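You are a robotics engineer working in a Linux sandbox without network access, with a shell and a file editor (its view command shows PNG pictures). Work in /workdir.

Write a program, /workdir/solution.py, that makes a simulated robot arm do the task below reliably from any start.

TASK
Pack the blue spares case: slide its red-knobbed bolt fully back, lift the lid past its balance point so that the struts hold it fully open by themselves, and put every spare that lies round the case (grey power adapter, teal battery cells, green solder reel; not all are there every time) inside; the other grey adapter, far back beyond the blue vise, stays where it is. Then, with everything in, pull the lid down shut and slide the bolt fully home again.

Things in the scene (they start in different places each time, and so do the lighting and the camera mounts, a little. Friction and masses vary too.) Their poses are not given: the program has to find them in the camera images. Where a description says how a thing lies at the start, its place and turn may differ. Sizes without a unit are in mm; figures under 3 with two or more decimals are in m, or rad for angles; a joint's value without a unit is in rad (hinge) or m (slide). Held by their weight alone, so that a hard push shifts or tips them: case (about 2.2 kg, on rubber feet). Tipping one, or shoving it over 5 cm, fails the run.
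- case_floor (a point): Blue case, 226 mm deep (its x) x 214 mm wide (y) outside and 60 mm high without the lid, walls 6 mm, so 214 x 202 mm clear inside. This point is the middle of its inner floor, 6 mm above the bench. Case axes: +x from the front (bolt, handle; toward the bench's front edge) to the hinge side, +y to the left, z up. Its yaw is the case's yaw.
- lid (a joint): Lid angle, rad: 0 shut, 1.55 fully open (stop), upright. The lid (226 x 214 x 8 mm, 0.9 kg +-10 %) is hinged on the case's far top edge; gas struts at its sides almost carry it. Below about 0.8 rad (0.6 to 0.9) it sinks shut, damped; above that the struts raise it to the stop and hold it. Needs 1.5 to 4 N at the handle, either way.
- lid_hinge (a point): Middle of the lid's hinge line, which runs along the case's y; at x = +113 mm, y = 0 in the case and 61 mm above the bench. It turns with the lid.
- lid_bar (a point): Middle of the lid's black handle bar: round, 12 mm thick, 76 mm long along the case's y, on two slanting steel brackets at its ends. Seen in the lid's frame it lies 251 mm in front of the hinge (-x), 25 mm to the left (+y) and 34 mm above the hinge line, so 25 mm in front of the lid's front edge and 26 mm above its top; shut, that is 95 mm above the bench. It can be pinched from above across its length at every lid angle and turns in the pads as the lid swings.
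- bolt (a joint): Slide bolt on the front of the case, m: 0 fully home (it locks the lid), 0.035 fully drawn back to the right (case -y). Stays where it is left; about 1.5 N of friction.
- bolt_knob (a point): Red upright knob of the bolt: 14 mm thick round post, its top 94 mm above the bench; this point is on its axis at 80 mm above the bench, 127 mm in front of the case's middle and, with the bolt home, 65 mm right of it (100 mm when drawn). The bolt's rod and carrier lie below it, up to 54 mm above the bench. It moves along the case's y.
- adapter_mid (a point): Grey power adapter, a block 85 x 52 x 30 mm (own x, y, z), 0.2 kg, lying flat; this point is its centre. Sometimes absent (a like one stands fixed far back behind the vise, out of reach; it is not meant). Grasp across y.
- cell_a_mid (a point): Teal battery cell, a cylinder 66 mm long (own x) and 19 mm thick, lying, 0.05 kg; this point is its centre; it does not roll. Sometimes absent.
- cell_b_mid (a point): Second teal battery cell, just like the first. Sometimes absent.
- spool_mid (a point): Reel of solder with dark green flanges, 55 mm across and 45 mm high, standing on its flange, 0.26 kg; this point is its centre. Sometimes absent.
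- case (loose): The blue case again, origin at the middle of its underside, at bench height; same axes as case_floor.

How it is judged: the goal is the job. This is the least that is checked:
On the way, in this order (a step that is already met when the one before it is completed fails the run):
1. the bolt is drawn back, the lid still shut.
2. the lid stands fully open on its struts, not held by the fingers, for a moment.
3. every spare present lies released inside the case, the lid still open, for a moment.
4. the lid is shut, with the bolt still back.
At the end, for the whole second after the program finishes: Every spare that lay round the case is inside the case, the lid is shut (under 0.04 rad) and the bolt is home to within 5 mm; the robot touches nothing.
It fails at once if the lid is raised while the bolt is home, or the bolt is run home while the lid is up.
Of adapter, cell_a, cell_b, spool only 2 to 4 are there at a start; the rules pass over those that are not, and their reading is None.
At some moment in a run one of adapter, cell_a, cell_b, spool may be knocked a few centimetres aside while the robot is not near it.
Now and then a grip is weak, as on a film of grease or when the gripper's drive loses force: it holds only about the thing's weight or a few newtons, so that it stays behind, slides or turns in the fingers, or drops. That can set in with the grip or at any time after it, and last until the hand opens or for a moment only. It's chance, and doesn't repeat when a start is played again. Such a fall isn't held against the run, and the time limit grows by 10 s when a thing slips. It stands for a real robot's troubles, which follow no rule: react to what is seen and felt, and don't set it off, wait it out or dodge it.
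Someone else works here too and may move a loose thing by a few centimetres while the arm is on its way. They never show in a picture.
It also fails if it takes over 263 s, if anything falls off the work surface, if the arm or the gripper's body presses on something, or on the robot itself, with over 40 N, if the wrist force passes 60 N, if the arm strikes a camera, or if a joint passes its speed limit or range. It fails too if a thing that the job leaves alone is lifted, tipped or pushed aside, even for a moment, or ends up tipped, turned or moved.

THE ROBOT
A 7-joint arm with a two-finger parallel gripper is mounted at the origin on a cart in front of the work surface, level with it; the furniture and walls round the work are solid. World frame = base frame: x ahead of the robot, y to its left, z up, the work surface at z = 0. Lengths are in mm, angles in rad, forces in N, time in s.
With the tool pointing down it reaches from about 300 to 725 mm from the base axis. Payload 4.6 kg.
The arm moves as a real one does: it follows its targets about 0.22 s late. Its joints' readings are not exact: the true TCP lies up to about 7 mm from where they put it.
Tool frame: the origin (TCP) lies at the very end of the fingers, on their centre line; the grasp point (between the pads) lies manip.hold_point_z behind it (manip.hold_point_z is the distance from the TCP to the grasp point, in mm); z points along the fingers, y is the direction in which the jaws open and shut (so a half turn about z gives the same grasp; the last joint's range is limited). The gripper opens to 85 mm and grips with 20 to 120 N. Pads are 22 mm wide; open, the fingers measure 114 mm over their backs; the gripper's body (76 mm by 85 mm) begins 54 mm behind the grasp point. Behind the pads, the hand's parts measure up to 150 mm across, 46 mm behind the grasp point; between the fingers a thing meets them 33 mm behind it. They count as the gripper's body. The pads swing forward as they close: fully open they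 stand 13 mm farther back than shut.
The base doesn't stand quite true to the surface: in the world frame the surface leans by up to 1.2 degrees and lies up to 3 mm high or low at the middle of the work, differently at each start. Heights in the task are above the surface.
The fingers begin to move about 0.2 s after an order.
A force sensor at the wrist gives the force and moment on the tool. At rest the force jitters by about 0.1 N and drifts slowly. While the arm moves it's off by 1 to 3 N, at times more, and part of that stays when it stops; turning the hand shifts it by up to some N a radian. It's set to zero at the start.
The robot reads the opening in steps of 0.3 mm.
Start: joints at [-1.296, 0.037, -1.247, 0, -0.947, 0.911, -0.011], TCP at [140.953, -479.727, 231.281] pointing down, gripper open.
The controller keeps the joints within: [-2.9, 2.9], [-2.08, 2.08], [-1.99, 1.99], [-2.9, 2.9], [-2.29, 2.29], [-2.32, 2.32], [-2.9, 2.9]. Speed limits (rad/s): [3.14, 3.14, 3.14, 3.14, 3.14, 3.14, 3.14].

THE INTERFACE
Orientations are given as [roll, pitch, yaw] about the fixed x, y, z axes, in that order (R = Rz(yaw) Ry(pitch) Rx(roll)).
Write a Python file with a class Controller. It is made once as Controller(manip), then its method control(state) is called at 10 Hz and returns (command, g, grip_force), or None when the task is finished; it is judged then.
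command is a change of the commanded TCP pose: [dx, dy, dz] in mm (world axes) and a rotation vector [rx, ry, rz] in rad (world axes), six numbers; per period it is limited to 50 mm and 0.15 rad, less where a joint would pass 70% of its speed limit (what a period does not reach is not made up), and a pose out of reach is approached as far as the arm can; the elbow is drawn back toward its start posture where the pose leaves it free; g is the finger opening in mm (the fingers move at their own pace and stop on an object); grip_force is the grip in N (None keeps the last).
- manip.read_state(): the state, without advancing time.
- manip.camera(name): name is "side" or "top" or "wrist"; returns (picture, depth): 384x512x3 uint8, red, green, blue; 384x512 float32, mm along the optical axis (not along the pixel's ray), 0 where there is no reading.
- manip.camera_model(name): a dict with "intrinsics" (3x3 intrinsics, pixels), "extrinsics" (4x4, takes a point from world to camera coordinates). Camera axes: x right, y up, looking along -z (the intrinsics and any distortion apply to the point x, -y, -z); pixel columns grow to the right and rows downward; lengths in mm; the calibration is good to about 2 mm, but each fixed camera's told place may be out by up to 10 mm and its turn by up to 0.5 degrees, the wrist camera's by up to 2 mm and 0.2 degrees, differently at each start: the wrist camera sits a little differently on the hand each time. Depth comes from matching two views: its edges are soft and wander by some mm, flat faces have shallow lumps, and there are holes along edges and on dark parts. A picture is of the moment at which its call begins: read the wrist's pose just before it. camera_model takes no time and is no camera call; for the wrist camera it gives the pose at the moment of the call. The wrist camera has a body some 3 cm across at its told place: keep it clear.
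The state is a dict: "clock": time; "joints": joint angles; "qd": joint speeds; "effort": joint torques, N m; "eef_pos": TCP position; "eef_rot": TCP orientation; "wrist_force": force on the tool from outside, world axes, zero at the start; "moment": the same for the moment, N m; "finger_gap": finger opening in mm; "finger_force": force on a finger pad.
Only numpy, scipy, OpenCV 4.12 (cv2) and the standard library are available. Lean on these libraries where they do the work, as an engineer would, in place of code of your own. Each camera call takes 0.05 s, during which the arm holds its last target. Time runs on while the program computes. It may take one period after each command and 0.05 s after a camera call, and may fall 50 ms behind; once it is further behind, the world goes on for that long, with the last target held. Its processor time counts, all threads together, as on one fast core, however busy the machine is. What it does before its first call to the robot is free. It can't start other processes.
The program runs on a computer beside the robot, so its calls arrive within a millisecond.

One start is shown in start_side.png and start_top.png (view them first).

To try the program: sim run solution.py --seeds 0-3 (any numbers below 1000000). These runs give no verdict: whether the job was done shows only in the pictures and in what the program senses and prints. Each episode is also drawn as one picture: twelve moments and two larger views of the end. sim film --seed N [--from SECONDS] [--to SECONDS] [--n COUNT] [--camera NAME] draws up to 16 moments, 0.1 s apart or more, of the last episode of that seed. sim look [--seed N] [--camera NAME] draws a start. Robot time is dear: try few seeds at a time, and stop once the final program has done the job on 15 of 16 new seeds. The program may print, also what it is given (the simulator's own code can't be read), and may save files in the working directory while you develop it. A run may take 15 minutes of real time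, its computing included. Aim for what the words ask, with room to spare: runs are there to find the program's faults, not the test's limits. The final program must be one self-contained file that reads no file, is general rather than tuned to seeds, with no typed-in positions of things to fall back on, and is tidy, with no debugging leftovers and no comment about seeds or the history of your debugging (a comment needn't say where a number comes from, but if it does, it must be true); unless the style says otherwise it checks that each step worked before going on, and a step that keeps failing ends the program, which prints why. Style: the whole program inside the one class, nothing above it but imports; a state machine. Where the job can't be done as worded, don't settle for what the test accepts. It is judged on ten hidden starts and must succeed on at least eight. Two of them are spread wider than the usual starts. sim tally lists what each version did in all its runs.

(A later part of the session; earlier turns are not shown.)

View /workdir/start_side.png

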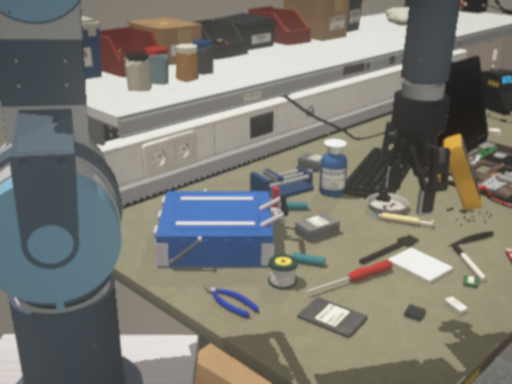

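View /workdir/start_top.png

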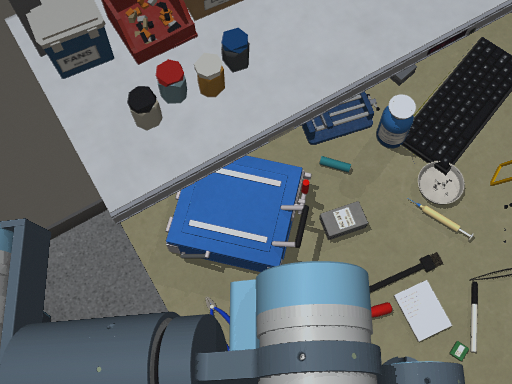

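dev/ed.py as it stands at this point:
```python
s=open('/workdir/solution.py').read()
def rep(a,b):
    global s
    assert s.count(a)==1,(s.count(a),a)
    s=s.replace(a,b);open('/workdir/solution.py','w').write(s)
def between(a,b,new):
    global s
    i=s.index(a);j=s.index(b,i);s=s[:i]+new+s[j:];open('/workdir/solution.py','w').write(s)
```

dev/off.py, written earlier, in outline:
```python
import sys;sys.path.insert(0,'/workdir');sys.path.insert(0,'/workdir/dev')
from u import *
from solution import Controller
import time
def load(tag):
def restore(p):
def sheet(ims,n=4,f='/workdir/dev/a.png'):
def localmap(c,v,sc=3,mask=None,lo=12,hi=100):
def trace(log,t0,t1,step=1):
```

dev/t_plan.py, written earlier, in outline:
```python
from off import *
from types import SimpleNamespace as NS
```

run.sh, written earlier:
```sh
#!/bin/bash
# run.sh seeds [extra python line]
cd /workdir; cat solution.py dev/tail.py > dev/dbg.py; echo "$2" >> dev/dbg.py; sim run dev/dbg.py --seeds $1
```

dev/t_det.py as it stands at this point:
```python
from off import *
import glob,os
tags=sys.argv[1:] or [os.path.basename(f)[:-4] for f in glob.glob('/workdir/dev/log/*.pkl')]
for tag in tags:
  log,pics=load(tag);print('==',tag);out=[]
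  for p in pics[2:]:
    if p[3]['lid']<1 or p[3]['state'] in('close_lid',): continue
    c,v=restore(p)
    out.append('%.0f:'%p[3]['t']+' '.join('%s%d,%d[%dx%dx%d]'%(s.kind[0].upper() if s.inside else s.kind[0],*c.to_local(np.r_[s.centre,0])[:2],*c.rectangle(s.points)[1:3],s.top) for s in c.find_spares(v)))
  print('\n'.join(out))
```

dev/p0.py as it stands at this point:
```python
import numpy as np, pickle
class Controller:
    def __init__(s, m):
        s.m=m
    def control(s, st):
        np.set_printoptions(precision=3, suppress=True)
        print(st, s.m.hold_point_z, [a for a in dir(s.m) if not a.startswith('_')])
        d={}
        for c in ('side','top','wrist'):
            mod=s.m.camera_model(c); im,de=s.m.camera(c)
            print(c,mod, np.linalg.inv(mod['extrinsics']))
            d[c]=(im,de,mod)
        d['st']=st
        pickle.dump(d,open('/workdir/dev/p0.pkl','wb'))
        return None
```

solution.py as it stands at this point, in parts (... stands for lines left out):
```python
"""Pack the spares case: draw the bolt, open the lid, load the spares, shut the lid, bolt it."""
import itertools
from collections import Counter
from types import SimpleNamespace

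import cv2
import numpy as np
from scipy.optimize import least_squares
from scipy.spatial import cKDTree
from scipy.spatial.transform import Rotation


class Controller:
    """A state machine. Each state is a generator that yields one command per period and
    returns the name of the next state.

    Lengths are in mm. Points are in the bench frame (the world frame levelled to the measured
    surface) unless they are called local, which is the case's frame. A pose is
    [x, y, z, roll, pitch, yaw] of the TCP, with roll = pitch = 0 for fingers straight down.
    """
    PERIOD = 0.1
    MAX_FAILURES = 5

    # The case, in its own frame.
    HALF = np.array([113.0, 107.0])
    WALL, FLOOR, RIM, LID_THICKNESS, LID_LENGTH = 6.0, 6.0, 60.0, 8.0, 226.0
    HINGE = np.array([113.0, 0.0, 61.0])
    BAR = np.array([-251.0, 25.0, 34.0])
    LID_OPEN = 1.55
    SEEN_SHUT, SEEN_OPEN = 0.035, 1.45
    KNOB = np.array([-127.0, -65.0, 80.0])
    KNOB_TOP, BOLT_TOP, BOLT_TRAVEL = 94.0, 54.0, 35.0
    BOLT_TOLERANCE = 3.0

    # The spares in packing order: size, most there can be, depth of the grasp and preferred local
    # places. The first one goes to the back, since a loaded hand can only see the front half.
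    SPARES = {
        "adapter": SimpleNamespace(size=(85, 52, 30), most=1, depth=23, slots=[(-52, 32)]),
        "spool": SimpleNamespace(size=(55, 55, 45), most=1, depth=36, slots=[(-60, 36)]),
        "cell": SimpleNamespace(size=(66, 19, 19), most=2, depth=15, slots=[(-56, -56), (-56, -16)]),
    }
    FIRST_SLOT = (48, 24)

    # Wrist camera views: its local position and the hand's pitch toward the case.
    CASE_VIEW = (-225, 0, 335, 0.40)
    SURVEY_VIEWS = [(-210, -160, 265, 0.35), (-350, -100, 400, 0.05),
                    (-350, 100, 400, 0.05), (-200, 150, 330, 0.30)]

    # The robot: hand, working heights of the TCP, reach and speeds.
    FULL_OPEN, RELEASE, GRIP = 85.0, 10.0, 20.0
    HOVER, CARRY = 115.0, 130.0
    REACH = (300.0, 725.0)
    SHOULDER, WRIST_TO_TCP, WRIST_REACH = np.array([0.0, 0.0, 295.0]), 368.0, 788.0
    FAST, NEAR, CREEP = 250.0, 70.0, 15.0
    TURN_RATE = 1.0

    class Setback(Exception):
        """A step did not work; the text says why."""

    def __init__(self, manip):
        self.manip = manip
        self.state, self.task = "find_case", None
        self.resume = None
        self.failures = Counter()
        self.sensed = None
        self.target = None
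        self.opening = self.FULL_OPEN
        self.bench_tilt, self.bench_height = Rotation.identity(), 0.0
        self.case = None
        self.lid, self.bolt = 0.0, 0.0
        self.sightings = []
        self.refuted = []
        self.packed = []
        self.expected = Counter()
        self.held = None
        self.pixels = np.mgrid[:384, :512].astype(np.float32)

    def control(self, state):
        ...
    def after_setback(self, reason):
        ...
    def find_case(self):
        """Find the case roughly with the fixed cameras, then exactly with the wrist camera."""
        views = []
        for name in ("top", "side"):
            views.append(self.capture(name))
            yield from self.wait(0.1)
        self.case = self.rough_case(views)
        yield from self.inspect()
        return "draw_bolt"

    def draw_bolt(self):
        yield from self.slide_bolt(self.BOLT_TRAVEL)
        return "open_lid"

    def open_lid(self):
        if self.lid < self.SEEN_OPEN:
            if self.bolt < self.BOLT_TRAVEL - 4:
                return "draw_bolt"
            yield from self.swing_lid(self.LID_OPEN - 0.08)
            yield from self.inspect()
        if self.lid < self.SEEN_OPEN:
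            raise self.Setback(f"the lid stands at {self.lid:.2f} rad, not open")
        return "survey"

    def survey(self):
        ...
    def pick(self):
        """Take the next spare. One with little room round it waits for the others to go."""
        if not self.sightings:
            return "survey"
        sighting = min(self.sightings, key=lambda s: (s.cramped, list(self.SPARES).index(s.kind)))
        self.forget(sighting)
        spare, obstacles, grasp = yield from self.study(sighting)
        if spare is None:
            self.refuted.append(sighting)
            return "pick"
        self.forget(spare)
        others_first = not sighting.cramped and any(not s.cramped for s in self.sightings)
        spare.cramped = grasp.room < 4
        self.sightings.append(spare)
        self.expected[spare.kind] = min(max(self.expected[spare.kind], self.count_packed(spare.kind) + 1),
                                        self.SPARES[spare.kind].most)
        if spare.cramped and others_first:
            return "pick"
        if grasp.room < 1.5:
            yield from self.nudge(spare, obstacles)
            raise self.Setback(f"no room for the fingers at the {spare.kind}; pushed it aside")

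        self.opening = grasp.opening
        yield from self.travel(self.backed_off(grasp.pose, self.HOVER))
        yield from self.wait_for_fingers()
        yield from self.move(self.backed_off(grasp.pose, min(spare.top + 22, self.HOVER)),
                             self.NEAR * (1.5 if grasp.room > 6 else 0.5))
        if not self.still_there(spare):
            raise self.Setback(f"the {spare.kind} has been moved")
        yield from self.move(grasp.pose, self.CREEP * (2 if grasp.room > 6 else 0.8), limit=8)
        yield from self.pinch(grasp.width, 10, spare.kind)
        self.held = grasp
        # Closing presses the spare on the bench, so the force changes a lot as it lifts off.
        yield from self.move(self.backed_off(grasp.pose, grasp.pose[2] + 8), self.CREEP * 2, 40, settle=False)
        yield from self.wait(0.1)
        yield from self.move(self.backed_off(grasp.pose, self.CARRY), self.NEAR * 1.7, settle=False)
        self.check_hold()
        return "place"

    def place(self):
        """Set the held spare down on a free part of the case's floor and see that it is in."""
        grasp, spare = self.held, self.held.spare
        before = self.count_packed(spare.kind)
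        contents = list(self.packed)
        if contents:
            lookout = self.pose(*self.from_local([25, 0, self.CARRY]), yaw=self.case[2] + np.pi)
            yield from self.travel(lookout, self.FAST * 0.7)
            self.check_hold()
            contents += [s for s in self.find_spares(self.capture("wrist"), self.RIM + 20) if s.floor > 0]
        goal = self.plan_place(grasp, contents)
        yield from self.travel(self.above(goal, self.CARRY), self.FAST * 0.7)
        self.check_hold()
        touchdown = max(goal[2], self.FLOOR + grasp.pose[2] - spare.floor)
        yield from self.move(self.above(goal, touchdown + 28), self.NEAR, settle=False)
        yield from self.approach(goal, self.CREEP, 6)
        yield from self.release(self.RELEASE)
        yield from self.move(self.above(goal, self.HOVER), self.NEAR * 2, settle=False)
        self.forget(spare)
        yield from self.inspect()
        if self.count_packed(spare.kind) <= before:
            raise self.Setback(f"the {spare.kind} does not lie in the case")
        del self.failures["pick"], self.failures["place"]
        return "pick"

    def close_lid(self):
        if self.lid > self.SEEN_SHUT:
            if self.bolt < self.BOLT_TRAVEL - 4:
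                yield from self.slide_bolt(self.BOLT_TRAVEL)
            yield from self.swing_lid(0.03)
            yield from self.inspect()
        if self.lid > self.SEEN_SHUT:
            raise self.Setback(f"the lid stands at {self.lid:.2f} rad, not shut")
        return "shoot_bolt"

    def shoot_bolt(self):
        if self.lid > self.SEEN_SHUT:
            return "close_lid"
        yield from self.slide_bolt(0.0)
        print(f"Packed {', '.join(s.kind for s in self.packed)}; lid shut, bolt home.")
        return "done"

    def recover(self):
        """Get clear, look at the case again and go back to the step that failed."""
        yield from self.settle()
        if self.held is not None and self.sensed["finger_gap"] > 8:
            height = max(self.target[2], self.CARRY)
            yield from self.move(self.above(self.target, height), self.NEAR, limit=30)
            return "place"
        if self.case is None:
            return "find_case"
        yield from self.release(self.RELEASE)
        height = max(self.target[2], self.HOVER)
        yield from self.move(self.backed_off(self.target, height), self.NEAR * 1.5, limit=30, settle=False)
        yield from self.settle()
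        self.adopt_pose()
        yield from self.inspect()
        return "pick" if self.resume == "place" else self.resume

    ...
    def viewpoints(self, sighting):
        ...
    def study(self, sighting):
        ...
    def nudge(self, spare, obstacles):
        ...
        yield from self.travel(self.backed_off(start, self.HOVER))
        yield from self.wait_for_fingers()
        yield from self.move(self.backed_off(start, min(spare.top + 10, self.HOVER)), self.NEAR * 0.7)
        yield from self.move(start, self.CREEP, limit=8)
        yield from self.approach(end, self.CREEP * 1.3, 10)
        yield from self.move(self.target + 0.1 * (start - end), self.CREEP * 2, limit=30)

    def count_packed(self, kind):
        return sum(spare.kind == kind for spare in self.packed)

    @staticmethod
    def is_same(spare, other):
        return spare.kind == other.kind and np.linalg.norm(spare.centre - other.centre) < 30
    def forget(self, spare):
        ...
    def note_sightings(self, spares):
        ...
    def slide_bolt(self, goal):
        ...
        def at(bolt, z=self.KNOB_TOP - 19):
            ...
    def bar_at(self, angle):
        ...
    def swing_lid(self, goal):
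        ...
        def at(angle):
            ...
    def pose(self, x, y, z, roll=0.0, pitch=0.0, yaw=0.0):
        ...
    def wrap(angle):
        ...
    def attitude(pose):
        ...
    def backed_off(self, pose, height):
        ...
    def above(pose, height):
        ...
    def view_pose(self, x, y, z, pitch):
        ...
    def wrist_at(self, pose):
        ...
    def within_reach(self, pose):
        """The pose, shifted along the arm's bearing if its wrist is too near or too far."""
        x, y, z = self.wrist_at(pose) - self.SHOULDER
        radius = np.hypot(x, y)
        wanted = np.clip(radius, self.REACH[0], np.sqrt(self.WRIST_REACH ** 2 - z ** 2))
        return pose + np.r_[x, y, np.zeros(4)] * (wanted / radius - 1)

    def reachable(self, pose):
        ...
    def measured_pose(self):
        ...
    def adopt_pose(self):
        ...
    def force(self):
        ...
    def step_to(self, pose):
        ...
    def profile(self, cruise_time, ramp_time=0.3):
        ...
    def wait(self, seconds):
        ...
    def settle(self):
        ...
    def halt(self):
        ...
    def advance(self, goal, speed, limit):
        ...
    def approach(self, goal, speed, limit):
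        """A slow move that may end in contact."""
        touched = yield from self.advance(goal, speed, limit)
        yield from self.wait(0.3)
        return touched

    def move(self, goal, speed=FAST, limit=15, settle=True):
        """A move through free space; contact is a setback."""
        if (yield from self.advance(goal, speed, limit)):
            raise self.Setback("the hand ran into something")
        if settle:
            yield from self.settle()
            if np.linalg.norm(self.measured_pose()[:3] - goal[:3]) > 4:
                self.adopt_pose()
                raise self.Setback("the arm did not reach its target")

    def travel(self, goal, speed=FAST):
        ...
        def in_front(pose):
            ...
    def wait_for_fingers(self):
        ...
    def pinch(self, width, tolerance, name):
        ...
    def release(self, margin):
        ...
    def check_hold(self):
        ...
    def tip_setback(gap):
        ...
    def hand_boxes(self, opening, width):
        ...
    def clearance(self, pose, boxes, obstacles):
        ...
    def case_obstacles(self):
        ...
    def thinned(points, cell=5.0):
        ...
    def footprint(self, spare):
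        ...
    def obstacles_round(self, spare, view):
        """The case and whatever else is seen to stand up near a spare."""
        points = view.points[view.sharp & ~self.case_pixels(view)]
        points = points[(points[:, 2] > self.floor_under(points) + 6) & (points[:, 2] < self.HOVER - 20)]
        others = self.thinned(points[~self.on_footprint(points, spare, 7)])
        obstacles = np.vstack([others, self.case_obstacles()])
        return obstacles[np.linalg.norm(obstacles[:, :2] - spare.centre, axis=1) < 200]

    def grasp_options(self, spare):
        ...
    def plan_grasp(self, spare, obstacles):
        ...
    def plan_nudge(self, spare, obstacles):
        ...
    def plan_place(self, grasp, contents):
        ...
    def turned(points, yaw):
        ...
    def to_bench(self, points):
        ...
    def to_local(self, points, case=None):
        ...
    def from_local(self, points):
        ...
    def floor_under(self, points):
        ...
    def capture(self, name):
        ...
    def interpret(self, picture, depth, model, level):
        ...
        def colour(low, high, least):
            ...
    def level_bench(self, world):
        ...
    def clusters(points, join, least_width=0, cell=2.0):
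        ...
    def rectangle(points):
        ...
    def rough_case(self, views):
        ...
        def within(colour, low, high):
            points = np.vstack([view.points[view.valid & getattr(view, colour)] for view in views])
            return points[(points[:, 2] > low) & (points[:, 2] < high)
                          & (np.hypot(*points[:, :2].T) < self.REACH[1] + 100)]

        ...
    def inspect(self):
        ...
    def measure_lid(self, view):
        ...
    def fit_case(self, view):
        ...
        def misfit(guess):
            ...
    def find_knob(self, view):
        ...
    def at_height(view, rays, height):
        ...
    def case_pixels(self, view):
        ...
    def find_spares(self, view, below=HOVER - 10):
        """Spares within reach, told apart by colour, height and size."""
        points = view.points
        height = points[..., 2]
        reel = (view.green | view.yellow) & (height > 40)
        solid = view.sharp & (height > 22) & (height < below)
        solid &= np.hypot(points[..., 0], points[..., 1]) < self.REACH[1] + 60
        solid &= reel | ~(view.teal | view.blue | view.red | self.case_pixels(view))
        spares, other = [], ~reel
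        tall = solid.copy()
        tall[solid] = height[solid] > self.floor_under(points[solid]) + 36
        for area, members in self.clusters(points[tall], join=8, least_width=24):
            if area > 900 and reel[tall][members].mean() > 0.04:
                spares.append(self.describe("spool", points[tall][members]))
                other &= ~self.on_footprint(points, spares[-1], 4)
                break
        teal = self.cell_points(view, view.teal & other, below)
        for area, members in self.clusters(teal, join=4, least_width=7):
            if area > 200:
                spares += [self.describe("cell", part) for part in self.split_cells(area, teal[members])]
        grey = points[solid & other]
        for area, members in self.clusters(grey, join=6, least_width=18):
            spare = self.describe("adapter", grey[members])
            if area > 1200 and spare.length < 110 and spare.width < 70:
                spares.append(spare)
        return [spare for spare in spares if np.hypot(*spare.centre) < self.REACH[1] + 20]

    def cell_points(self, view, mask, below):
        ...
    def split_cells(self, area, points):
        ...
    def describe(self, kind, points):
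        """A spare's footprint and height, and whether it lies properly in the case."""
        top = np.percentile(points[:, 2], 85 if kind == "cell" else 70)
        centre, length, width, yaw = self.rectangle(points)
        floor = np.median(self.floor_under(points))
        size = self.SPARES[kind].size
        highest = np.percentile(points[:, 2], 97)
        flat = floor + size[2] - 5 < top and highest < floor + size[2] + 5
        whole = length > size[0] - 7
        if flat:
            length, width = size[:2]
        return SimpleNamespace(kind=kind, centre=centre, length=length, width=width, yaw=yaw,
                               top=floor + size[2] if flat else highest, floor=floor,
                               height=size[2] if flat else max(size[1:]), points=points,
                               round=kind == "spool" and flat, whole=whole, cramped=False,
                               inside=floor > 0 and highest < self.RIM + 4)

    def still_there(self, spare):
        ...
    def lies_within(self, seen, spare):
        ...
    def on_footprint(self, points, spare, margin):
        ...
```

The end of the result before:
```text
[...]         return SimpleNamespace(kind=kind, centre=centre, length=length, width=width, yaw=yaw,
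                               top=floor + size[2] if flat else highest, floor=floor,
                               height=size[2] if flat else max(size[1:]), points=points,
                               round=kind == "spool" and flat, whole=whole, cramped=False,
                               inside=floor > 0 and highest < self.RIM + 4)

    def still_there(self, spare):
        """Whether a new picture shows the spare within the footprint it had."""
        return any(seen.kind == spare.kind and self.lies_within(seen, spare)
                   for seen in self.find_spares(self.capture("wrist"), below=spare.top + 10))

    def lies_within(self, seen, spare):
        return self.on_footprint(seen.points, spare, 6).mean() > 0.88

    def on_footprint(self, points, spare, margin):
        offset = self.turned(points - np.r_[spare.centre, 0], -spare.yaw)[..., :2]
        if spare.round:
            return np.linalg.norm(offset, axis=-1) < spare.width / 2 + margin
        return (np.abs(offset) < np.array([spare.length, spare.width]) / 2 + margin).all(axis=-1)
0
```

```bash
cd /workdir; python3 - <<'E'
import sys;sys.path.insert(0,'dev')
from ed import *
rep('''"""Pack the spares case: draw the bolt, open the lid, load the spares, shut the lid, bolt it."""
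''','')
between('''    """A state machine. Each''',"    PERIOD =",'''    """Packs the spares case. A state machine:

        find_case -> draw_bolt -> open_lid -> survey -> close_lid -> shoot_bolt -> done
                                              survey <-> pick <-> place

    Each state is a generator that yields one command per period and returns the name of the
    next state. A state that fails raises Setback and is repeated by way of the state recover.

    Lengths are in mm. Points are in the bench frame (the world frame levelled to the measured
    surface) unless they are called local, which is the case's frame. A pose is
    [x, y, z, roll, pitch, yaw] of the TCP, with roll = pitch = 0 for fingers straight down.

    The shelf over the case is not treated as an obstacle: the lid itself swings through it.
    """

''')
rep('''    LID_OPEN = 1.55
    SEEN_SHUT, SEEN_OPEN = 0.035, 1.45
''','''    LID_OPEN = 1.55
''')
rep('''    BOLT_TOLERANCE = 3.0
''','''
    # What passes, by camera, for a shut lid, an open lid and a bolt at its stop.
    SEEN_SHUT, SEEN_OPEN, BOLT_TOLERANCE = 0.035, 1.45, 3.0
''')
rep("        self.target = None\n","        self.target, self.commanded = None, None\n")
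rep('''        views = []
        for name in ("top", "side"):
            views.append(self.capture(name))
            yield from self.wait(0.1)
        self.case = self.rough_case(views)
''','''        if self.case is None:
            views = []
            for name in ("top", "side"):
                views.append(self.capture(name))
                yield from self.wait(0.1)
            self.case = self.rough_case(views)
''')
rep('''        yield from self.inspect()
        if self.sightings:
            return "pick"
        missing = self.expected - Counter(spare.kind for spare in self.packed)
        if missing or len(self.packed) < 2:
            raise self.Setback(f"{len(self.packed)} spares in the case, missing {dict(missing)}")
''','''        yield from self.take_stock()
        if self.sightings:
            return "pick"
        if self.missing() or len(self.packed) < self.FEWEST_SPARES:
            raise self.Setback(f"a spare is missing; the case holds {[s.kind for s in self.packed]}")
''')
rep("    FIRST_SLOT = (48, 24)\n","    FIRST_SLOT = (48, 24)\n    FEWEST_SPARES = 2\n")
rep('''            lookout = self.pose(*self.from_local([25, 0, self.CARRY]), yaw=self.case[2] + np.pi)
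            yield from self.travel(lookout, self.FAST * 0.7)
            self.check_hold()
            contents += [s for s in self.find_spares(self.capture("wrist"), self.RIM + 20) if s.floor > 0]
''','''            contents += yield from self.look_into_case()
            self.check_hold()
''')
rep('''        self.forget(spare)
        yield from self.inspect()
''','''        self.forget(spare)
        yield from self.take_stock()
''')
rep('''    def count_packed(self, kind):''','''    def look_into_case(self):
        """The spares seen in the case from above."""
        lookout = self.pose(*self.from_local([25, 0, self.CARRY]), yaw=self.case[2] + np.pi)
        yield from self.travel(lookout, self.FAST * 0.7)
        return [s for s in self.find_spares(self.capture("wrist"), self.RIM + 20) if s.floor > 0]

    def take_stock(self):
        """Count the packed spares; if some are missing, look behind the front wall too."""
        yield from self.inspect()
        if self.missing() or (not self.sightings and len(self.packed) < self.FEWEST_SPARES):
            seen = yield from self.look_into_case()
            for kind in self.SPARES:
                found = [s for s in seen if s.kind == kind and s.inside]
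                if len(found) > self.count_packed(kind):
                    self.packed = [s for s in self.packed if s.kind != kind] + found

    def missing(self):
        return self.expected - Counter(spare.kind for spare in self.packed)

    def count_packed(self, kind):''')
rep('''        touched = yield from self.advance(goal, speed, limit)
        yield from self.wait(0.3)
        return touched
''','''        yield from self.advance(goal, speed, limit)
        yield from self.wait(0.3)
''')
rep("self.floor_under(points) + 6) &","self.floor_under(points) + 5) &")
rep('''    def draw_bolt(self):
''','''    def draw_bolt(self):
        """Slide the bolt fully back."""
''')
rep('''    def open_lid(self):
''','''    def open_lid(self):
        """Lift the lid nearly upright and let the struts take it to the stop."""
''')
rep('''    def close_lid(self):
''','''    def close_lid(self):
        """Pull the lid down, after making sure that the bolt is still back."""
''')
rep('''    def shoot_bolt(self):
''','''    def shoot_bolt(self):
        """Slide the bolt fully home."""
''')
rep("if self.bolt < self.BOLT_TRAVEL - 4:\n                return","if self.bolt < self.BOLT_TRAVEL - self.BOLT_TOLERANCE:\n                return")
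rep('''            if self.bolt < self.BOLT_TRAVEL - 4:
                yield from self.slide_bolt(self.BOLT_TRAVEL)
''','''            yield from self.slide_bolt(self.BOLT_TRAVEL)
''')
E
cat > dev/inj2.py <<'E'
Plain=Controller
class Controller(Plain):
    def plan_place(s,g,c):
        if g.spare.kind=='cell': return s.pose(*s.from_local([-96,10,66]),yaw=s.case[2]-np.pi/2)
        return super().plan_place(g,c)
    def look_into_case(s):
        r=yield from super().look_into_case();s.say('above',[(p.kind,s.to_local(np.r_[p.centre,0]),p.inside) for p in r]);return r
E
dev/run.sh 18 "$(cat dev/inj2.py)" | cut -c1-190
```

```text
seed 18: ran (119.82 s, 0.07 s of it while the program computed)
  peaks (forces smoothed over 0.04 s; joint_speed as a share of its limit): {'wrist_N': 17.33, 'joint_speed': 0.35}; upsets: ['case was moved 35 mm at 3.2 s', 'cell_b knocked at 7.5 s']
  printed:
      2.6 find_case case [ 456.01 -154.58    1.47] lid 0.014 bolt 0.8 [] todo []
    4.0 s, draw_bolt: the knob is not where it was seen
      7.2 recover case [ 486.69 -137.72    1.46] lid 0.015 bolt 0.7 [] todo []
      17.1 draw_bolt case [ 486.69 -137.97    1.46] lid 0.015 bolt 34.2 [] todo []
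      33.5 open_lid case [ 486.58 -138.76    1.46] lid 1.550 bolt 34.0 [] todo []
      49.7 grasp spool [-230.03   16.33    4.37] [ 0.    0.   -0.65] room 23.6 open 77 w 55
      52.1   put [48.   24.   11.87] [ 0.    0.   -1.68]
      61.8 place case [ 486.58 -138.94    1.46] lid 1.551 bolt 33.9 [('s', 43, 23)] todo [('c', -254, -43)]
      67.3 grasp cell [-253.89  -41.74    3.82] [ 0.    0.   -1.03] room 65.5 open 41 w 19
      72.3 above [('spool', array([38.94, 32.02,  0.  ]), np.True_)]
      81.9 place case [ 486.58 -139.      1.46] lid 1.551 bolt 33.9 [('s', 43, 23), ('c', -73, 21)] todo []
      91.7 survey case [ 486.55 -138.8     1.46] lid 1.549 bolt 34.0 [('s', 43, 23), ('c', -74, 21)] todo []
      108.3 close_lid case [ 486.44 -139.14    1.47] lid 0.015 bolt 34.0 [('s', 43, 23), ('c', -73, 21)] todo []
      118.4 shoot_bolt case [ 486.44 -139.03    1.47] lid 0.014 bolt -0.8 [('s', 43, 23), ('c', -73, 21)] todo []
    Packed spool, cell; lid shut, bolt home.
      tag 20661
seed 18 drawn, picture: /workdir/pics/film_28_18.png
1 run
```

```bash
cd /workdir; cat > dev/inj2.py <<'E'
Plain=Controller
class Controller(Plain):
    topple=True;force_nudge=True
    def grasp_options(s,sp):
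        o=super().grasp_options(sp)
        return [x for x in o if x[2]==-0.6] if sp.kind=='spool' and s.topple else o
    def plan_grasp(s,sp,o):
        g=super().plan_grasp(sp,o)
        if sp.kind=='adapter' and s.force_nudge: g.room=0
        return g
    def nudge(s,*a):
        s.force_nudge=False;yield from super().nudge(*a)
    def plan_place(s,g,c):
        if g.spare.kind=='spool' and s.topple:
            s.topple=False;return s.pose(*s.from_local([-235,0,30]),pitch=.6,yaw=s.case[2]+np.pi)
        return super().plan_place(g,c)
    def inspect(s):
        yield from super().inspect();s.packed=[p for p in s.packed if p.kind!='cell']
E
dev/run.sh 14 "$(cat dev/inj2.py)" | cut -c1-190; python3 - <<'E'
import sys;sys.path.insert(0,'dev')
from off import *
log,pics=load(10410)
sheet([marked(p) for p in pics if 37<p[3]['t']][-28:])
E
```

View /workdir/dev/a.png

```text
seed 14: ran (226.03 s, 0.48 s of it while the program computed)
  peaks (forces smoothed over 0.04 s; joint_speed as a share of its limit): {'wrist_N': 39.61, 'joint_speed': 0.46}; upsets: ['spool knocked at 62.0 s']
  printed:
      2.6 find_case case [ 443.31 -176.51    1.67] lid 0.013 bolt 0.3 [] todo []
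      12.8 draw_bolt case [ 443.09 -176.7     1.67] lid 0.013 bolt 33.9 [] todo []
      29.2 open_lid case [ 443.09 -178.45    1.67] lid 1.543 bolt 33.8 [] todo []
      49.4 grasp spool [-167.63  -35.21    5.89] [ 0.  -0.6  0.8] room 11.7 open 77 w 55
      63.3 place case [ 443.13 -178.31    1.67] lid 1.542 bolt 33.9 [] todo [('c', -212, 62), ('a', -289, -90)]
    65.3 s, place: the spool does not lie in the case
      68.1 recover case [ 443.1  -178.38    1.67] lid 1.542 bolt 33.8 [] todo [('c', -212, 62), ('a', -289, -90)]
      74.8 grasp cell [-207.13   62.44    3.82] [0.   0.   0.18] room 11.3 open 41 w 19
      77.2   put [48.   24.   11.32] [ 0.    0.   -1.47]
      87.4 place case [ 443.12 -178.32    1.67] lid 1.542 bolt 33.8 [('c', 45, 26)] todo [('a', -289, -90)]
      91.9   nudge [-289.41  -89.99    0.  ] -0.46 room 0.0 [-347.29  -61.51   10.  ] [-297.94  -85.79   10.  ] [ 0.    0.   -1.93]
    102.1 s, pick: no room for the fingers at the adapter; pushed it aside
      106.1 recover case [ 443.09 -178.34    1.67] lid 1.542 bolt 33.9 [('c', 44, 26)] todo [('a', -289, -90)]
      113.0 grasp adapter [-251.14 -107.99    2.99] [ 0.    0.   -1.91] room 58.1 open 74 w 52
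      115.5   put [48.   24.   10.49] [ 0.    0.   -1.47]
      124.4 place case [ 443.08 -178.32    1.67] lid 1.541 bolt 33.8 [('a', 44, 24)] todo []
      141.0 grasp spool [-246.21  110.26   31.31] [ 0.    0.   -1.39] room 11.3 open 64 w 42
      145.8   put [-64.    32.    40.47] [ 0.    0.   -1.47]
      153.6 place case [ 443.13 -178.49    1.67] lid 1.542 bolt 34.0 [('s', -68, 32), ('a', 44, 24)] todo []
      166.2 survey case [ 443.1  -178.28    1.67] lid 1.541 bolt 34.0 [('s', -68, 31), ('a', 44, 24)] todo []
    168.2 s, survey: a spare is missing; the case holds ['spool', 'adapter']
      171.1 recover case [ 443.09 -178.51    1.67] lid 1.542 bolt 33.7 [('s', -68, 32), ('a', 45, 23)] todo []
      180.2 survey case [ 443.07 -178.3     1.67] lid 1.541 bolt 34.0 [('s', -68, 30), ('a', 45, 24)] todo []
    182.3 s, survey: a spare is missing; the case holds ['spool', 'adapter']
      185.1 recover case [ 443.08 -178.41    1.67] lid 1.541 bolt 33.9 [('s', -68, 32), ('a', 46, 24)] todo []
      194.2 survey case [ 443.1  -178.45    1.67] lid 1.542 bolt 33.8 [('s', -67, 31), ('a', 45, 24)] todo []
    196.1 s, survey: a spare is missing; the case holds ['spool', 'adapter']
      199.0 recover case [ 443.06 -178.34    1.67] lid 1.540 bolt 33.8 [('s', -67, 32), ('a', 45, 24)] todo []
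      208.4 survey case [ 443.09 -178.35    1.67] lid 1.541 bolt 33.8 [('s', -68, 32), ('a', 45, 24)] todo []
    210.4 s, survey: a spare is missing; the case holds ['spool', 'adapter']
      213.2 recover case [ 443.09 -178.33    1.67] lid 1.540 bolt 33.9 [('s', -68, 32), ('a', 46, 24)] todo []
      222.5 survey case [ 443.04 -178.32    1.67] lid 1.540 bolt 33.9 [('s', -67, 31), ('a', 45, 24)] todo []
    224.5 s, survey: a spare is missing; the case holds ['spool', 'adapter']
    Giving up: survey keeps failing (a spare is missing; the case holds ['spool', 'adapter']).
      tag 10410
seed 14 drawn, picture: /workdir/pics/film_29_14.png
1 run
```

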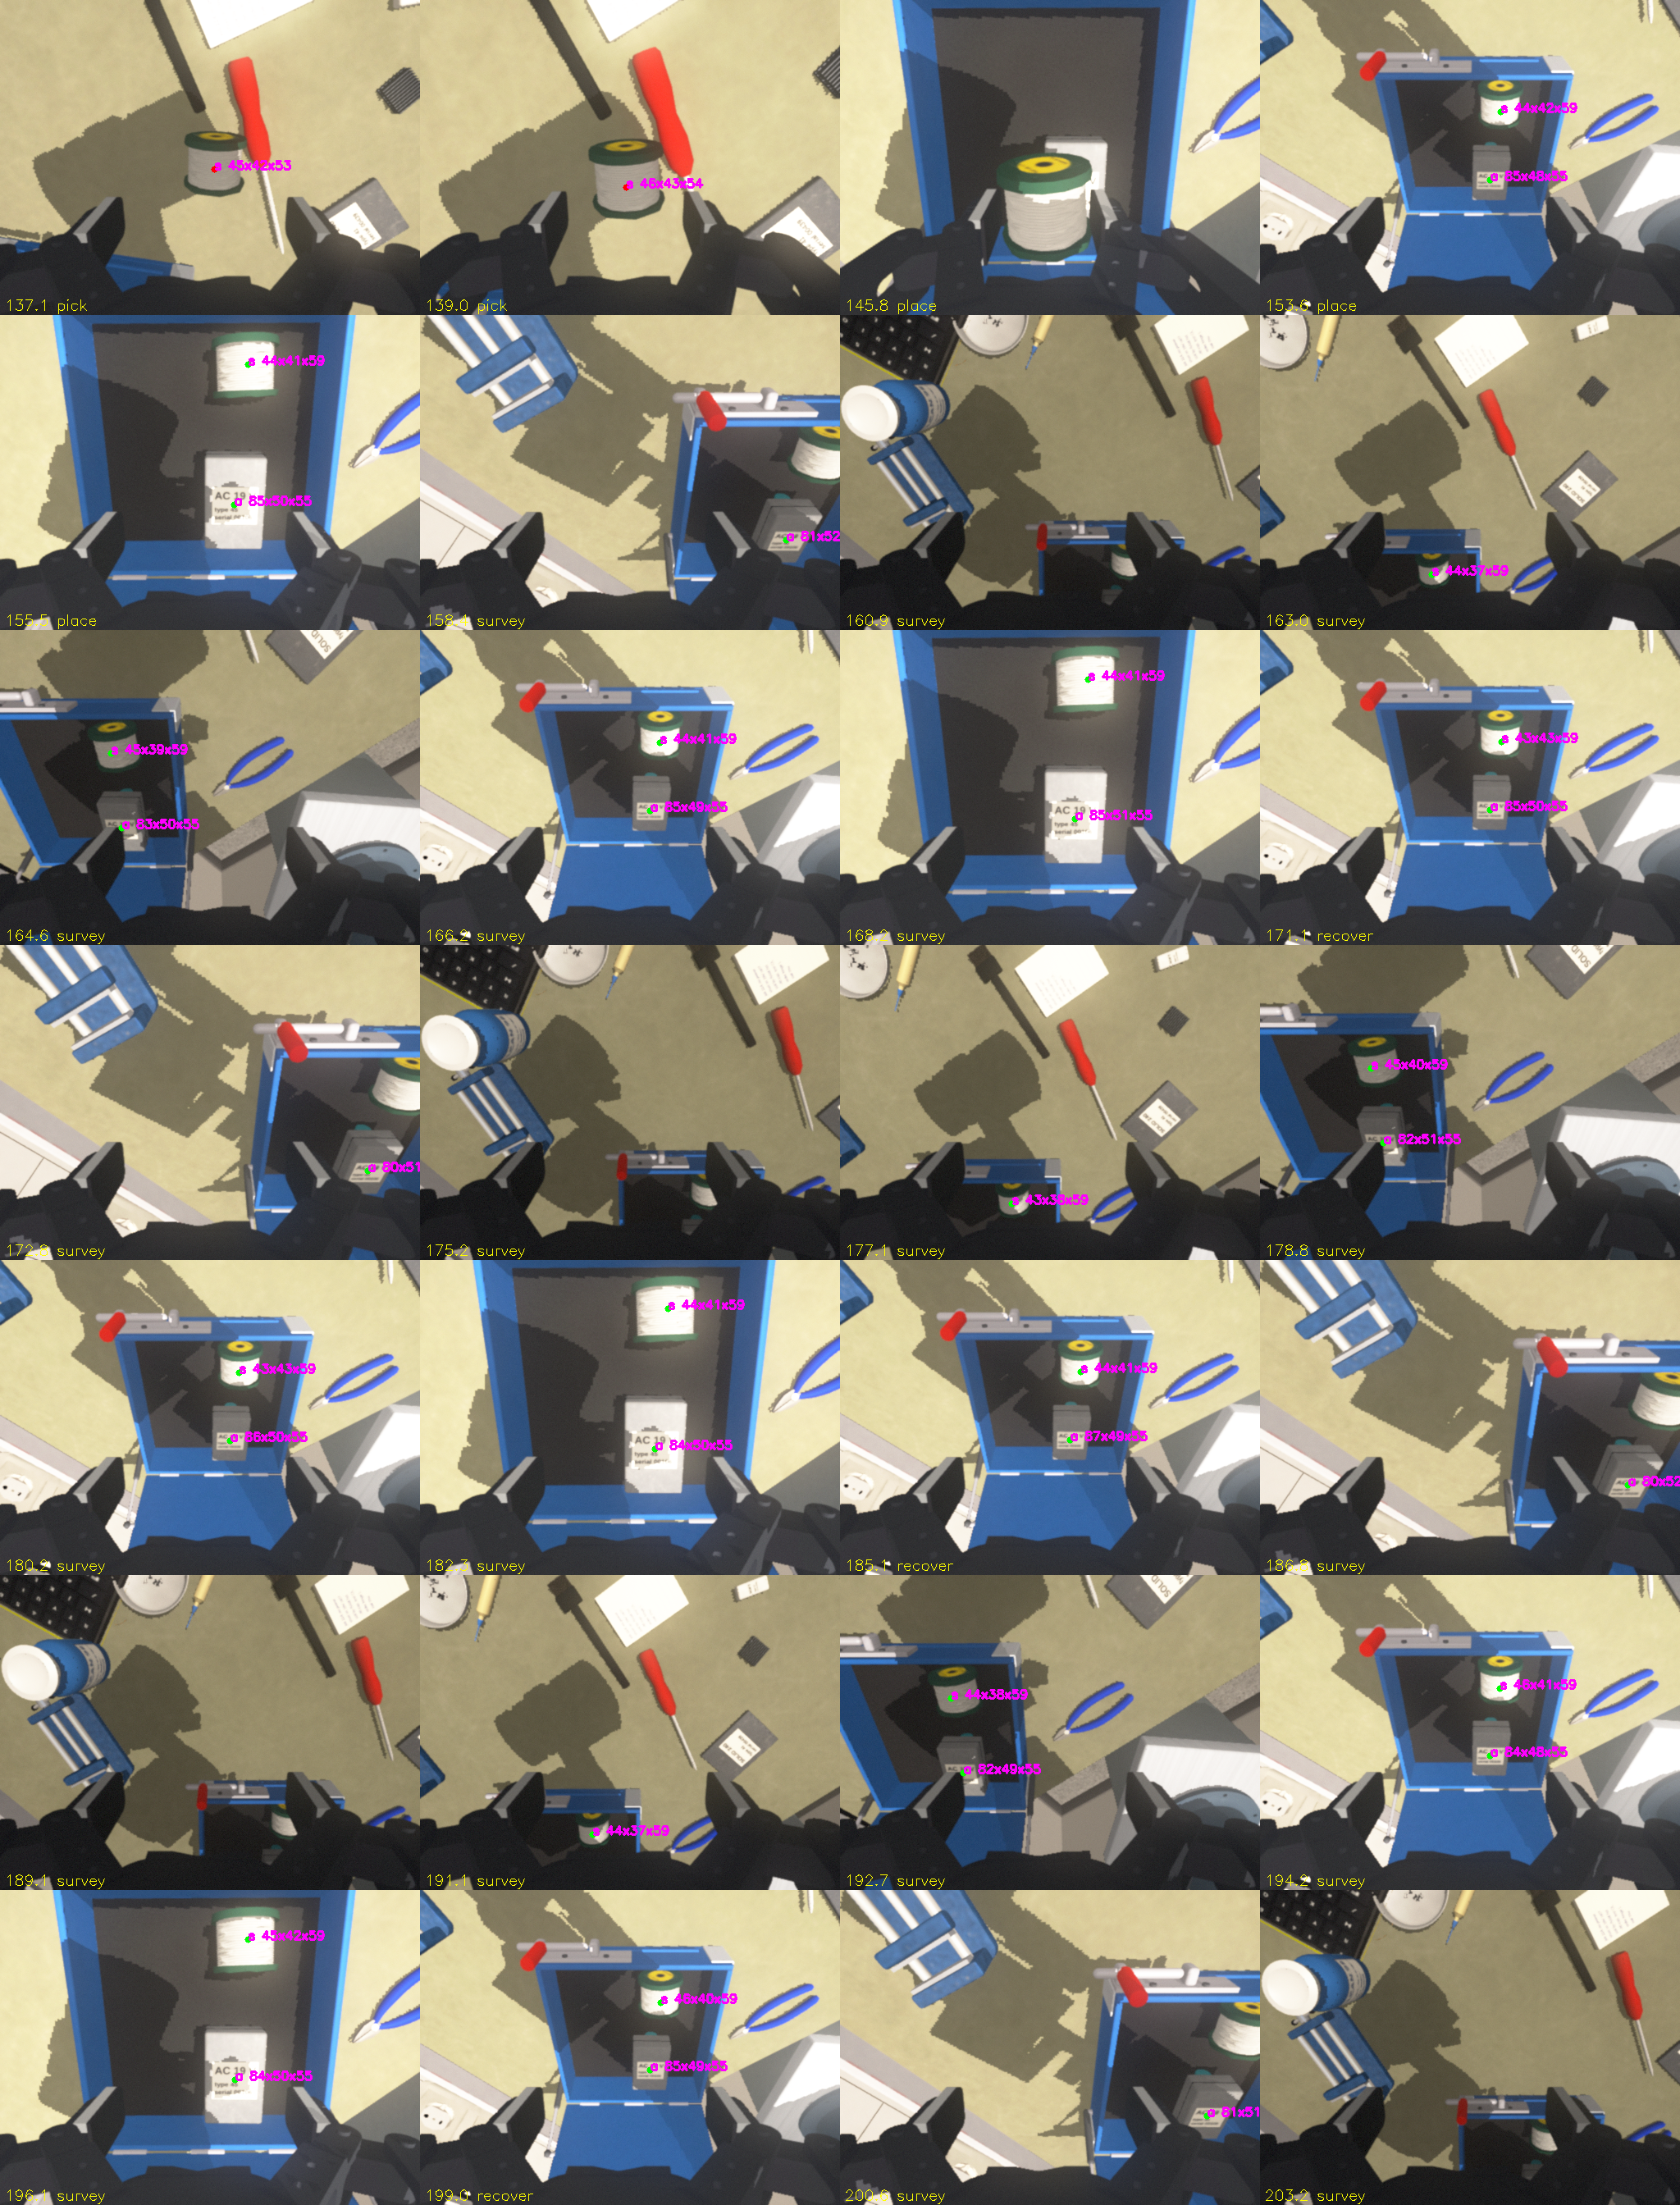

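```bash
cd /workdir; python3 - <<'E'
import sys;sys.path.insert(0,'dev')
from ed import *
rep('''        yield from self.inspect()
        return "pick" if self.resume''','''        yield from self.take_stock() if self.resume in ("pick", "place") else self.inspect()
        return "pick" if self.resume''')
rep('''            length, width = size[:2]
''','''            length, width = size[:2]
        elif kind == "spool":
            # Only the top of a toppled reel is seen; it is about as long as it is wide.
            length = width = np.mean(size)
''')
E
cp solution.py dev/final1.py; sim run solution.py --seeds 100-107 | cut -c1-220
```

```text
seed 100: ran (172.02 s, 0.62 s of it while the program computed)
  peaks (forces smoothed over 0.04 s; joint_speed as a share of its limit): {'wrist_N': 30.27, 'joint_speed': 0.35}; upsets: ['spool knocked at 7.6 s']
  printed:
    107.0 s, place: the cell slipped out of the fingers
    Packed spool, cell, cell, adapter; lid shut, bolt home.
seed 101: ran (152.57 s, 0.12 s of it while the program computed)
  peaks (forces smoothed over 0.04 s; joint_speed as a share of its limit): {'wrist_N': 16.21, 'joint_speed': 0.41}; upsets: ['adapter knocked at 28.5 s']
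  printed:
    Packed spool, cell, cell, adapter; lid shut, bolt home.
seed 102: ran (156.32 s, 0.62 s of it while the program computed)
  peaks (forces smoothed over 0.04 s; joint_speed as a share of its limit): {'wrist_N': 29.56, 'joint_speed': 0.33}; upsets: ['case was moved 26 mm at 2.9 s', 'cell_b knocked at 14.1 s']
  printed:
    4.0 s, draw_bolt: the knob is not where it was seen
    Packed spool, cell, cell, adapter; lid shut, bolt home.
seed 103: ran (120.85 s)
  peaks (forces smoothed over 0.04 s; joint_speed as a share of its limit): {'wrist_N': 16.47, 'joint_speed': 0.49}; upsets: ['case was moved 18 mm at 2.3 s', 'cell_b knocked at 23.3 s']
  printed:
    Packed spool, adapter; lid shut, bolt home.
seed 104: ran (115.45 s)
  peaks (forces smoothed over 0.04 s; joint_speed as a share of its limit): {'wrist_N': 15.65, 'joint_speed': 0.41}; upsets: ['adapter knocked at 27.2 s']
  printed:
    Packed spool, adapter; lid shut, bolt home.
seed 105: ran (115.5 s)
  peaks (forces smoothed over 0.04 s; joint_speed as a share of its limit): {'wrist_N': 16.35, 'joint_speed': 0.3}; upsets: ['case was moved 29 mm at 3.4 s', 'adapter knocked at 27.3 s']
  printed:
    4.0 s, draw_bolt: the knob is not where it was seen
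    Packed spool, adapter; lid shut, bolt home.
seed 106: ran (112.7 s)
  peaks (forces smoothed over 0.04 s; joint_speed as a share of its limit): {'wrist_N': 17.65, 'joint_speed': 0.35}; upsets: ['cell_b knocked at 45.9 s']
  printed:
    Packed spool, cell; lid shut, bolt home.
seed 107: ran (114.3 s)
  peaks (forces smoothed over 0.04 s; joint_speed as a share of its limit): {'wrist_N': 16.43, 'joint_speed': 0.38}; upsets: ['cell_b knocked at 48.0 s']
  printed:
    Packed spool, cell; lid shut, bolt home.
seed 100 drawn, picture: /workdir/pics/film_37_100.png
seed 101 drawn, picture: /workdir/pics/film_37_101.png
seed 102 drawn, picture: /workdir/pics/film_37_102.png
seed 103 drawn, picture: /workdir/pics/film_37_103.png
seed 104 drawn, picture: /workdir/pics/film_37_104.png
seed 105 drawn, picture: /workdir/pics/film_37_105.png
seed 106 drawn, picture: /workdir/pics/film_37_106.png
seed 107 drawn, picture: /workdir/pics/film_37_107.png
8 run
```

View /workdir/pics/film_37_103.png

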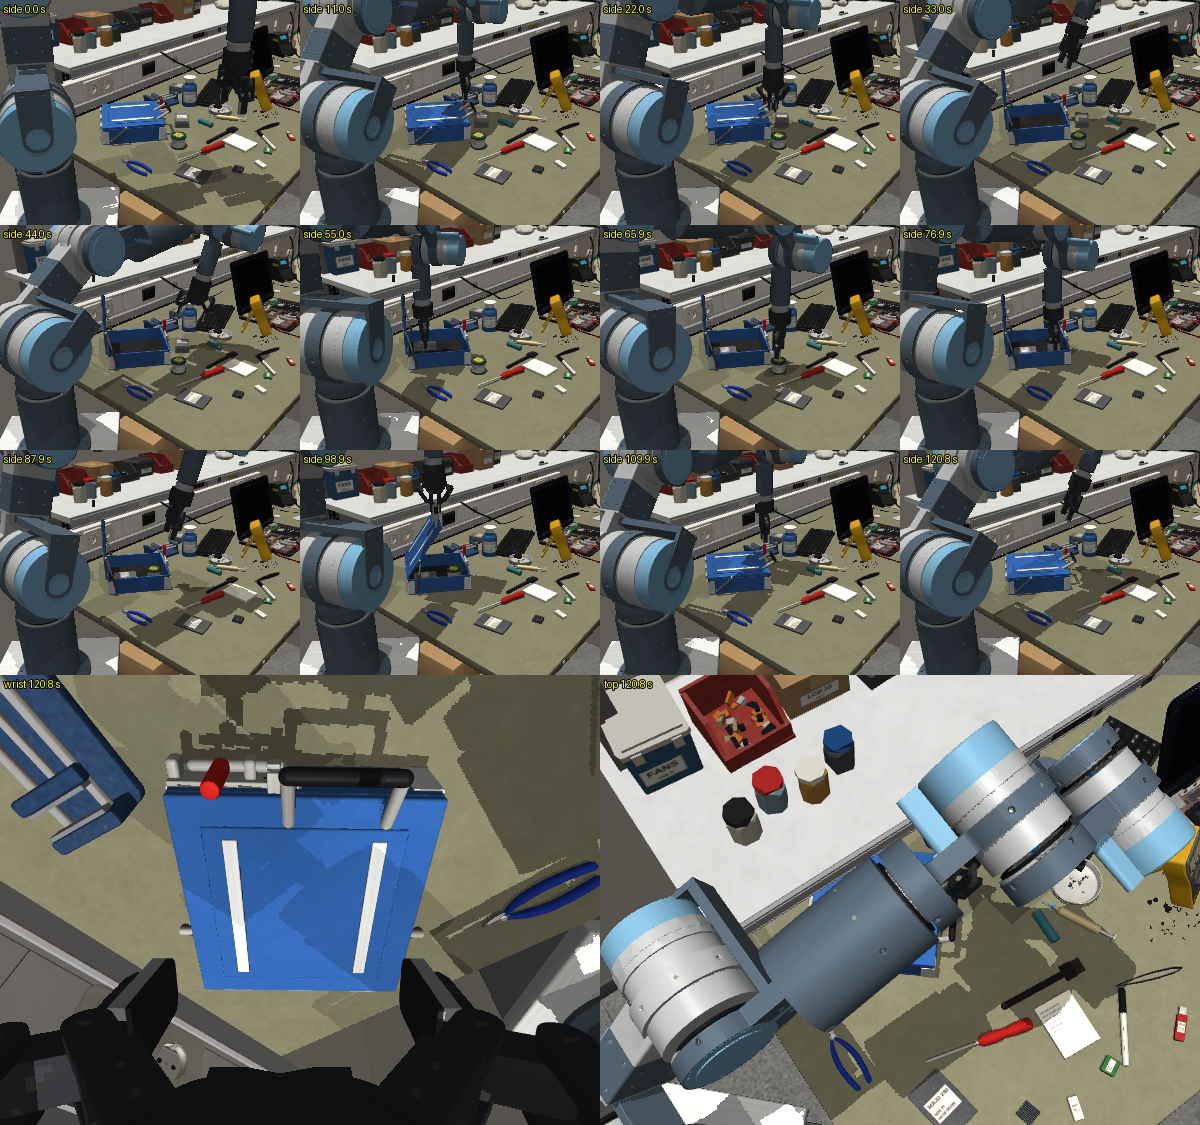

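```bash
cd /workdir; python3 - <<'E'
import sys;sys.path.insert(0,'dev')
from ed import *
rep("        solid &= np.hypot(points[..., 0], points[..., 1]) < self.REACH[1] + 60\n","        solid &= np.hypot(points[..., 0], points[..., 1]) < self.FARTHEST + 100\n")
rep("np.hypot(*spare.centre) < self.REACH[1] + 20","np.hypot(*spare.centre) < self.FARTHEST")
rep("< self.REACH[1] + 100)]","< self.FARTHEST)]")
rep("self.REACH[0]","self.WRIST_REACH[0]")
rep("self.WRIST_REACH ** 2","self.WRIST_REACH[1] ** 2")
rep('''    REACH = (300.0, 725.0)
    SHOULDER, WRIST_TO_TCP, WRIST_REACH = np.array([0.0, 0.0, 295.0]), 368.0, 788.0
''','''    SHOULDER, WRIST_TO_TCP, WRIST_REACH = np.array([0.0, 0.0, 295.0]), 368.0, (300.0, 788.0)
    FARTHEST = 1100.0
''')
rep('''(-350, -100, 400, 0.05),
                    (-350, 100, 400, 0.05)''','''(-345, -100, 410, -0.04),
                    (-345, 100, 410, -0.04)''')
E
cat > dev/t_far.py <<'E'
from off import *
import glob,os
for f in sorted(glob.glob('/workdir/dev/log/*.pkl')):
  tag=os.path.basename(f)[:-4]
  try: log,pics=load(tag)
  except Exception: continue
  o=[]
  for p in pics[2:]:
    if p[3]['lid']<1: continue
    c,v=restore(p)
    o+=['%s(%d,%d)r%d[%dx%dx%d]'%(s.kind[0],*s.centre,np.hypot(*s.centre),*c.rectangle(s.points)[1:3],s.top) for s in c.find_spares(v) if np.hypot(*s.centre)>725]
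  print(tag,' '.join(o[:9]))
d=pickle.load(open('/workdir/dev/p0.pkl','rb'));print(cloud(*d['side'][1:])[164,307])
E
python3 dev/t_far.py
```

```text
10410 
12743 
13292 
15289 
20661 
26235 
27757 
29160 
29667 
31283 
32850 
3427 
3787 
4847 
54167 
6030 
9287 
[ 863.82 -400.58    8.26]
```

```bash
cd /workdir; python3 - <<'E'
import sys;sys.path.insert(0,'dev')
from ed import *
rep("    FARTHEST = 1100.0\n","    FARTHEST = 850.0  # from the base axis; a leaning hand can take a spare this far out\n")
E
python3 - <<'E'
import sys;sys.path.insert(0,'dev')
from t_plan import *
O=c.case_obstacles()
for r in (760,800,845):
  for kind in c.SPARES:
    o=[]
    for yaw in np.arange(0,3.14,.45):
        s=mk(kind,0,0,yaw);s.centre=r*np.array([.74,-.67])
        try: g=c.plan_grasp(s,O);c.plan_place(g,[]);o.append('r%.2f p%.2f'%tuple(g.pose[3:5]))
        except Exception as e:o.append('XX')
    print(r,kind,o)
E
dev/run.sh 103 | cut -c1-190
```

```text
760 adapter ['r0.00 p0.00', 'r0.00 p0.00', 'r0.00 p0.00', 'r0.00 p0.00', 'r0.00 p0.00', 'r0.00 p0.00', 'r0.00 p0.00']
760 spool ['r0.00 p0.00', 'r0.00 p0.00', 'r0.00 p0.00', 'r0.00 p0.00', 'r0.00 p0.00', 'r0.00 p0.00', 'r0.00 p0.00']
760 cell ['r0.00 p0.00', 'r0.00 p0.00', 'r0.00 p0.00', 'r0.00 p0.00', 'r0.00 p0.00', 'r0.00 p0.00', 'r0.00 p0.00']
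800 adapter ['r0.13 p0.00', 'r0.00 p-0.25', 'r0.00 p-0.25', 'r0.00 p-0.25', 'r0.13 p0.00', 'r0.13 p0.00', 'r0.13 p0.00']
800 spool ['r0.00 p0.25', 'r0.00 p0.25', 'r0.00 p0.25', 'r0.00 p0.25', 'r0.00 p0.25', 'r0.00 p0.25', 'r0.00 p0.25']
800 cell ['r0.13 p0.00', 'r0.00 p-0.25', 'r0.00 p-0.25', 'r0.00 p-0.25', 'r0.13 p0.00', 'r0.13 p0.00', 'r0.13 p0.00']
845 adapter ['r0.25 p0.00', 'r0.00 p-0.25', 'r0.00 p-0.25', 'r0.00 p-0.25', 'r0.00 p0.45', 'r0.25 p0.00', 'r0.25 p0.00']
845 spool ['r0.00 p0.25', 'r0.00 p0.25', 'r0.00 p-0.25', 'r0.00 p-0.25', 'r0.00 p-0.25', 'r0.00 p-0.25', 'r0.00 p-0.25']
845 cell ['r0.00 p0.25', 'r0.00 p-0.25', 'r0.00 p-0.25', 'r0.00 p-0.25', 'r0.00 p0.45', 'r0.00 p-0.25', 'r0.00 p-0.25']
seed 103: ran (142.73 s, 0.13 s of it while the program computed)
  peaks (forces smoothed over 0.04 s; joint_speed as a share of its limit): {'wrist_N': 15.84, 'joint_speed': 0.49}; upsets: ['case was moved 18 mm at 2.3 s', 'cell_b knocked at 23.4 s']
  printed:
      4.8 find_case case [ 514.27 -216.36    1.67] lid 0.015 bolt 0.4 [] todo []
      17.1 draw_bolt case [ 516.33 -217.36    1.68] lid 0.015 bolt 35.0 [] todo []
      33.7 open_lid case [ 516.45 -217.59    1.68] lid 1.558 bolt 35.1 [] todo [('s', -132, 158), ('a', -166, -9)]
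      48.6 grasp adapter [-183.76  -15.23    8.62] [ 0.25  0.   -0.11] room 8.6 open 70 w 52
      51.0   put [48.   24.   15.92] [ 0.    0.   -1.47]
      61.5 place case [ 516.45 -217.48    1.68] lid 1.557 bolt 35.1 [('a', 44, 27)] todo [('s', -133, 160), ('c', -313, 5)]
      68.0 grasp spool [-131.85  160.18    4.37] [ 0.    0.   -1.61] room 11.2 open 77 w 55
      72.7   put [-64.    24.    11.87] [ 0.    0.   -1.47]
      81.8 place case [ 516.45 -217.63    1.68] lid 1.557 bolt 34.9 [('s', -65, 25), ('a', 46, 27)] todo [('c', -312, 6)]
      88.5 grasp cell [-310.08    4.41    3.82] [ 0.    0.   -2.44] room 9.8 open 31 w 19
      93.7   put [-16.   -40.    11.32] [ 0.    0.   -1.47]
      103.2 place case [ 516.45 -217.45    1.68] lid 1.554 bolt 35.0 [('s', -64, 25), ('c', -18, -38), ('a', 44, 27)] todo []
      112.1 survey case [ 516.52 -217.81    1.68] lid 1.562 bolt 35.2 [('s', -64, 24), ('c', -17, -37), ('a', 44, 27)] todo []
      129.0 close_lid case [ 516.38 -217.54    1.68] lid 0.015 bolt 35.2 [('s', -64, 24), ('c', -17, -38), ('a', 44, 27)] todo []
      141.3 shoot_bolt case [ 513.73 -216.97    1.66] lid 0.015 bolt -0.1 [('s', -65, 21), ('c', -18, -40), ('a', 43, 25)] todo []
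    Packed spool, cell, adapter; lid shut, bolt home.
      tag 24248
seed 103 drawn, picture: /workdir/pics/film_38_103.png
1 run
```

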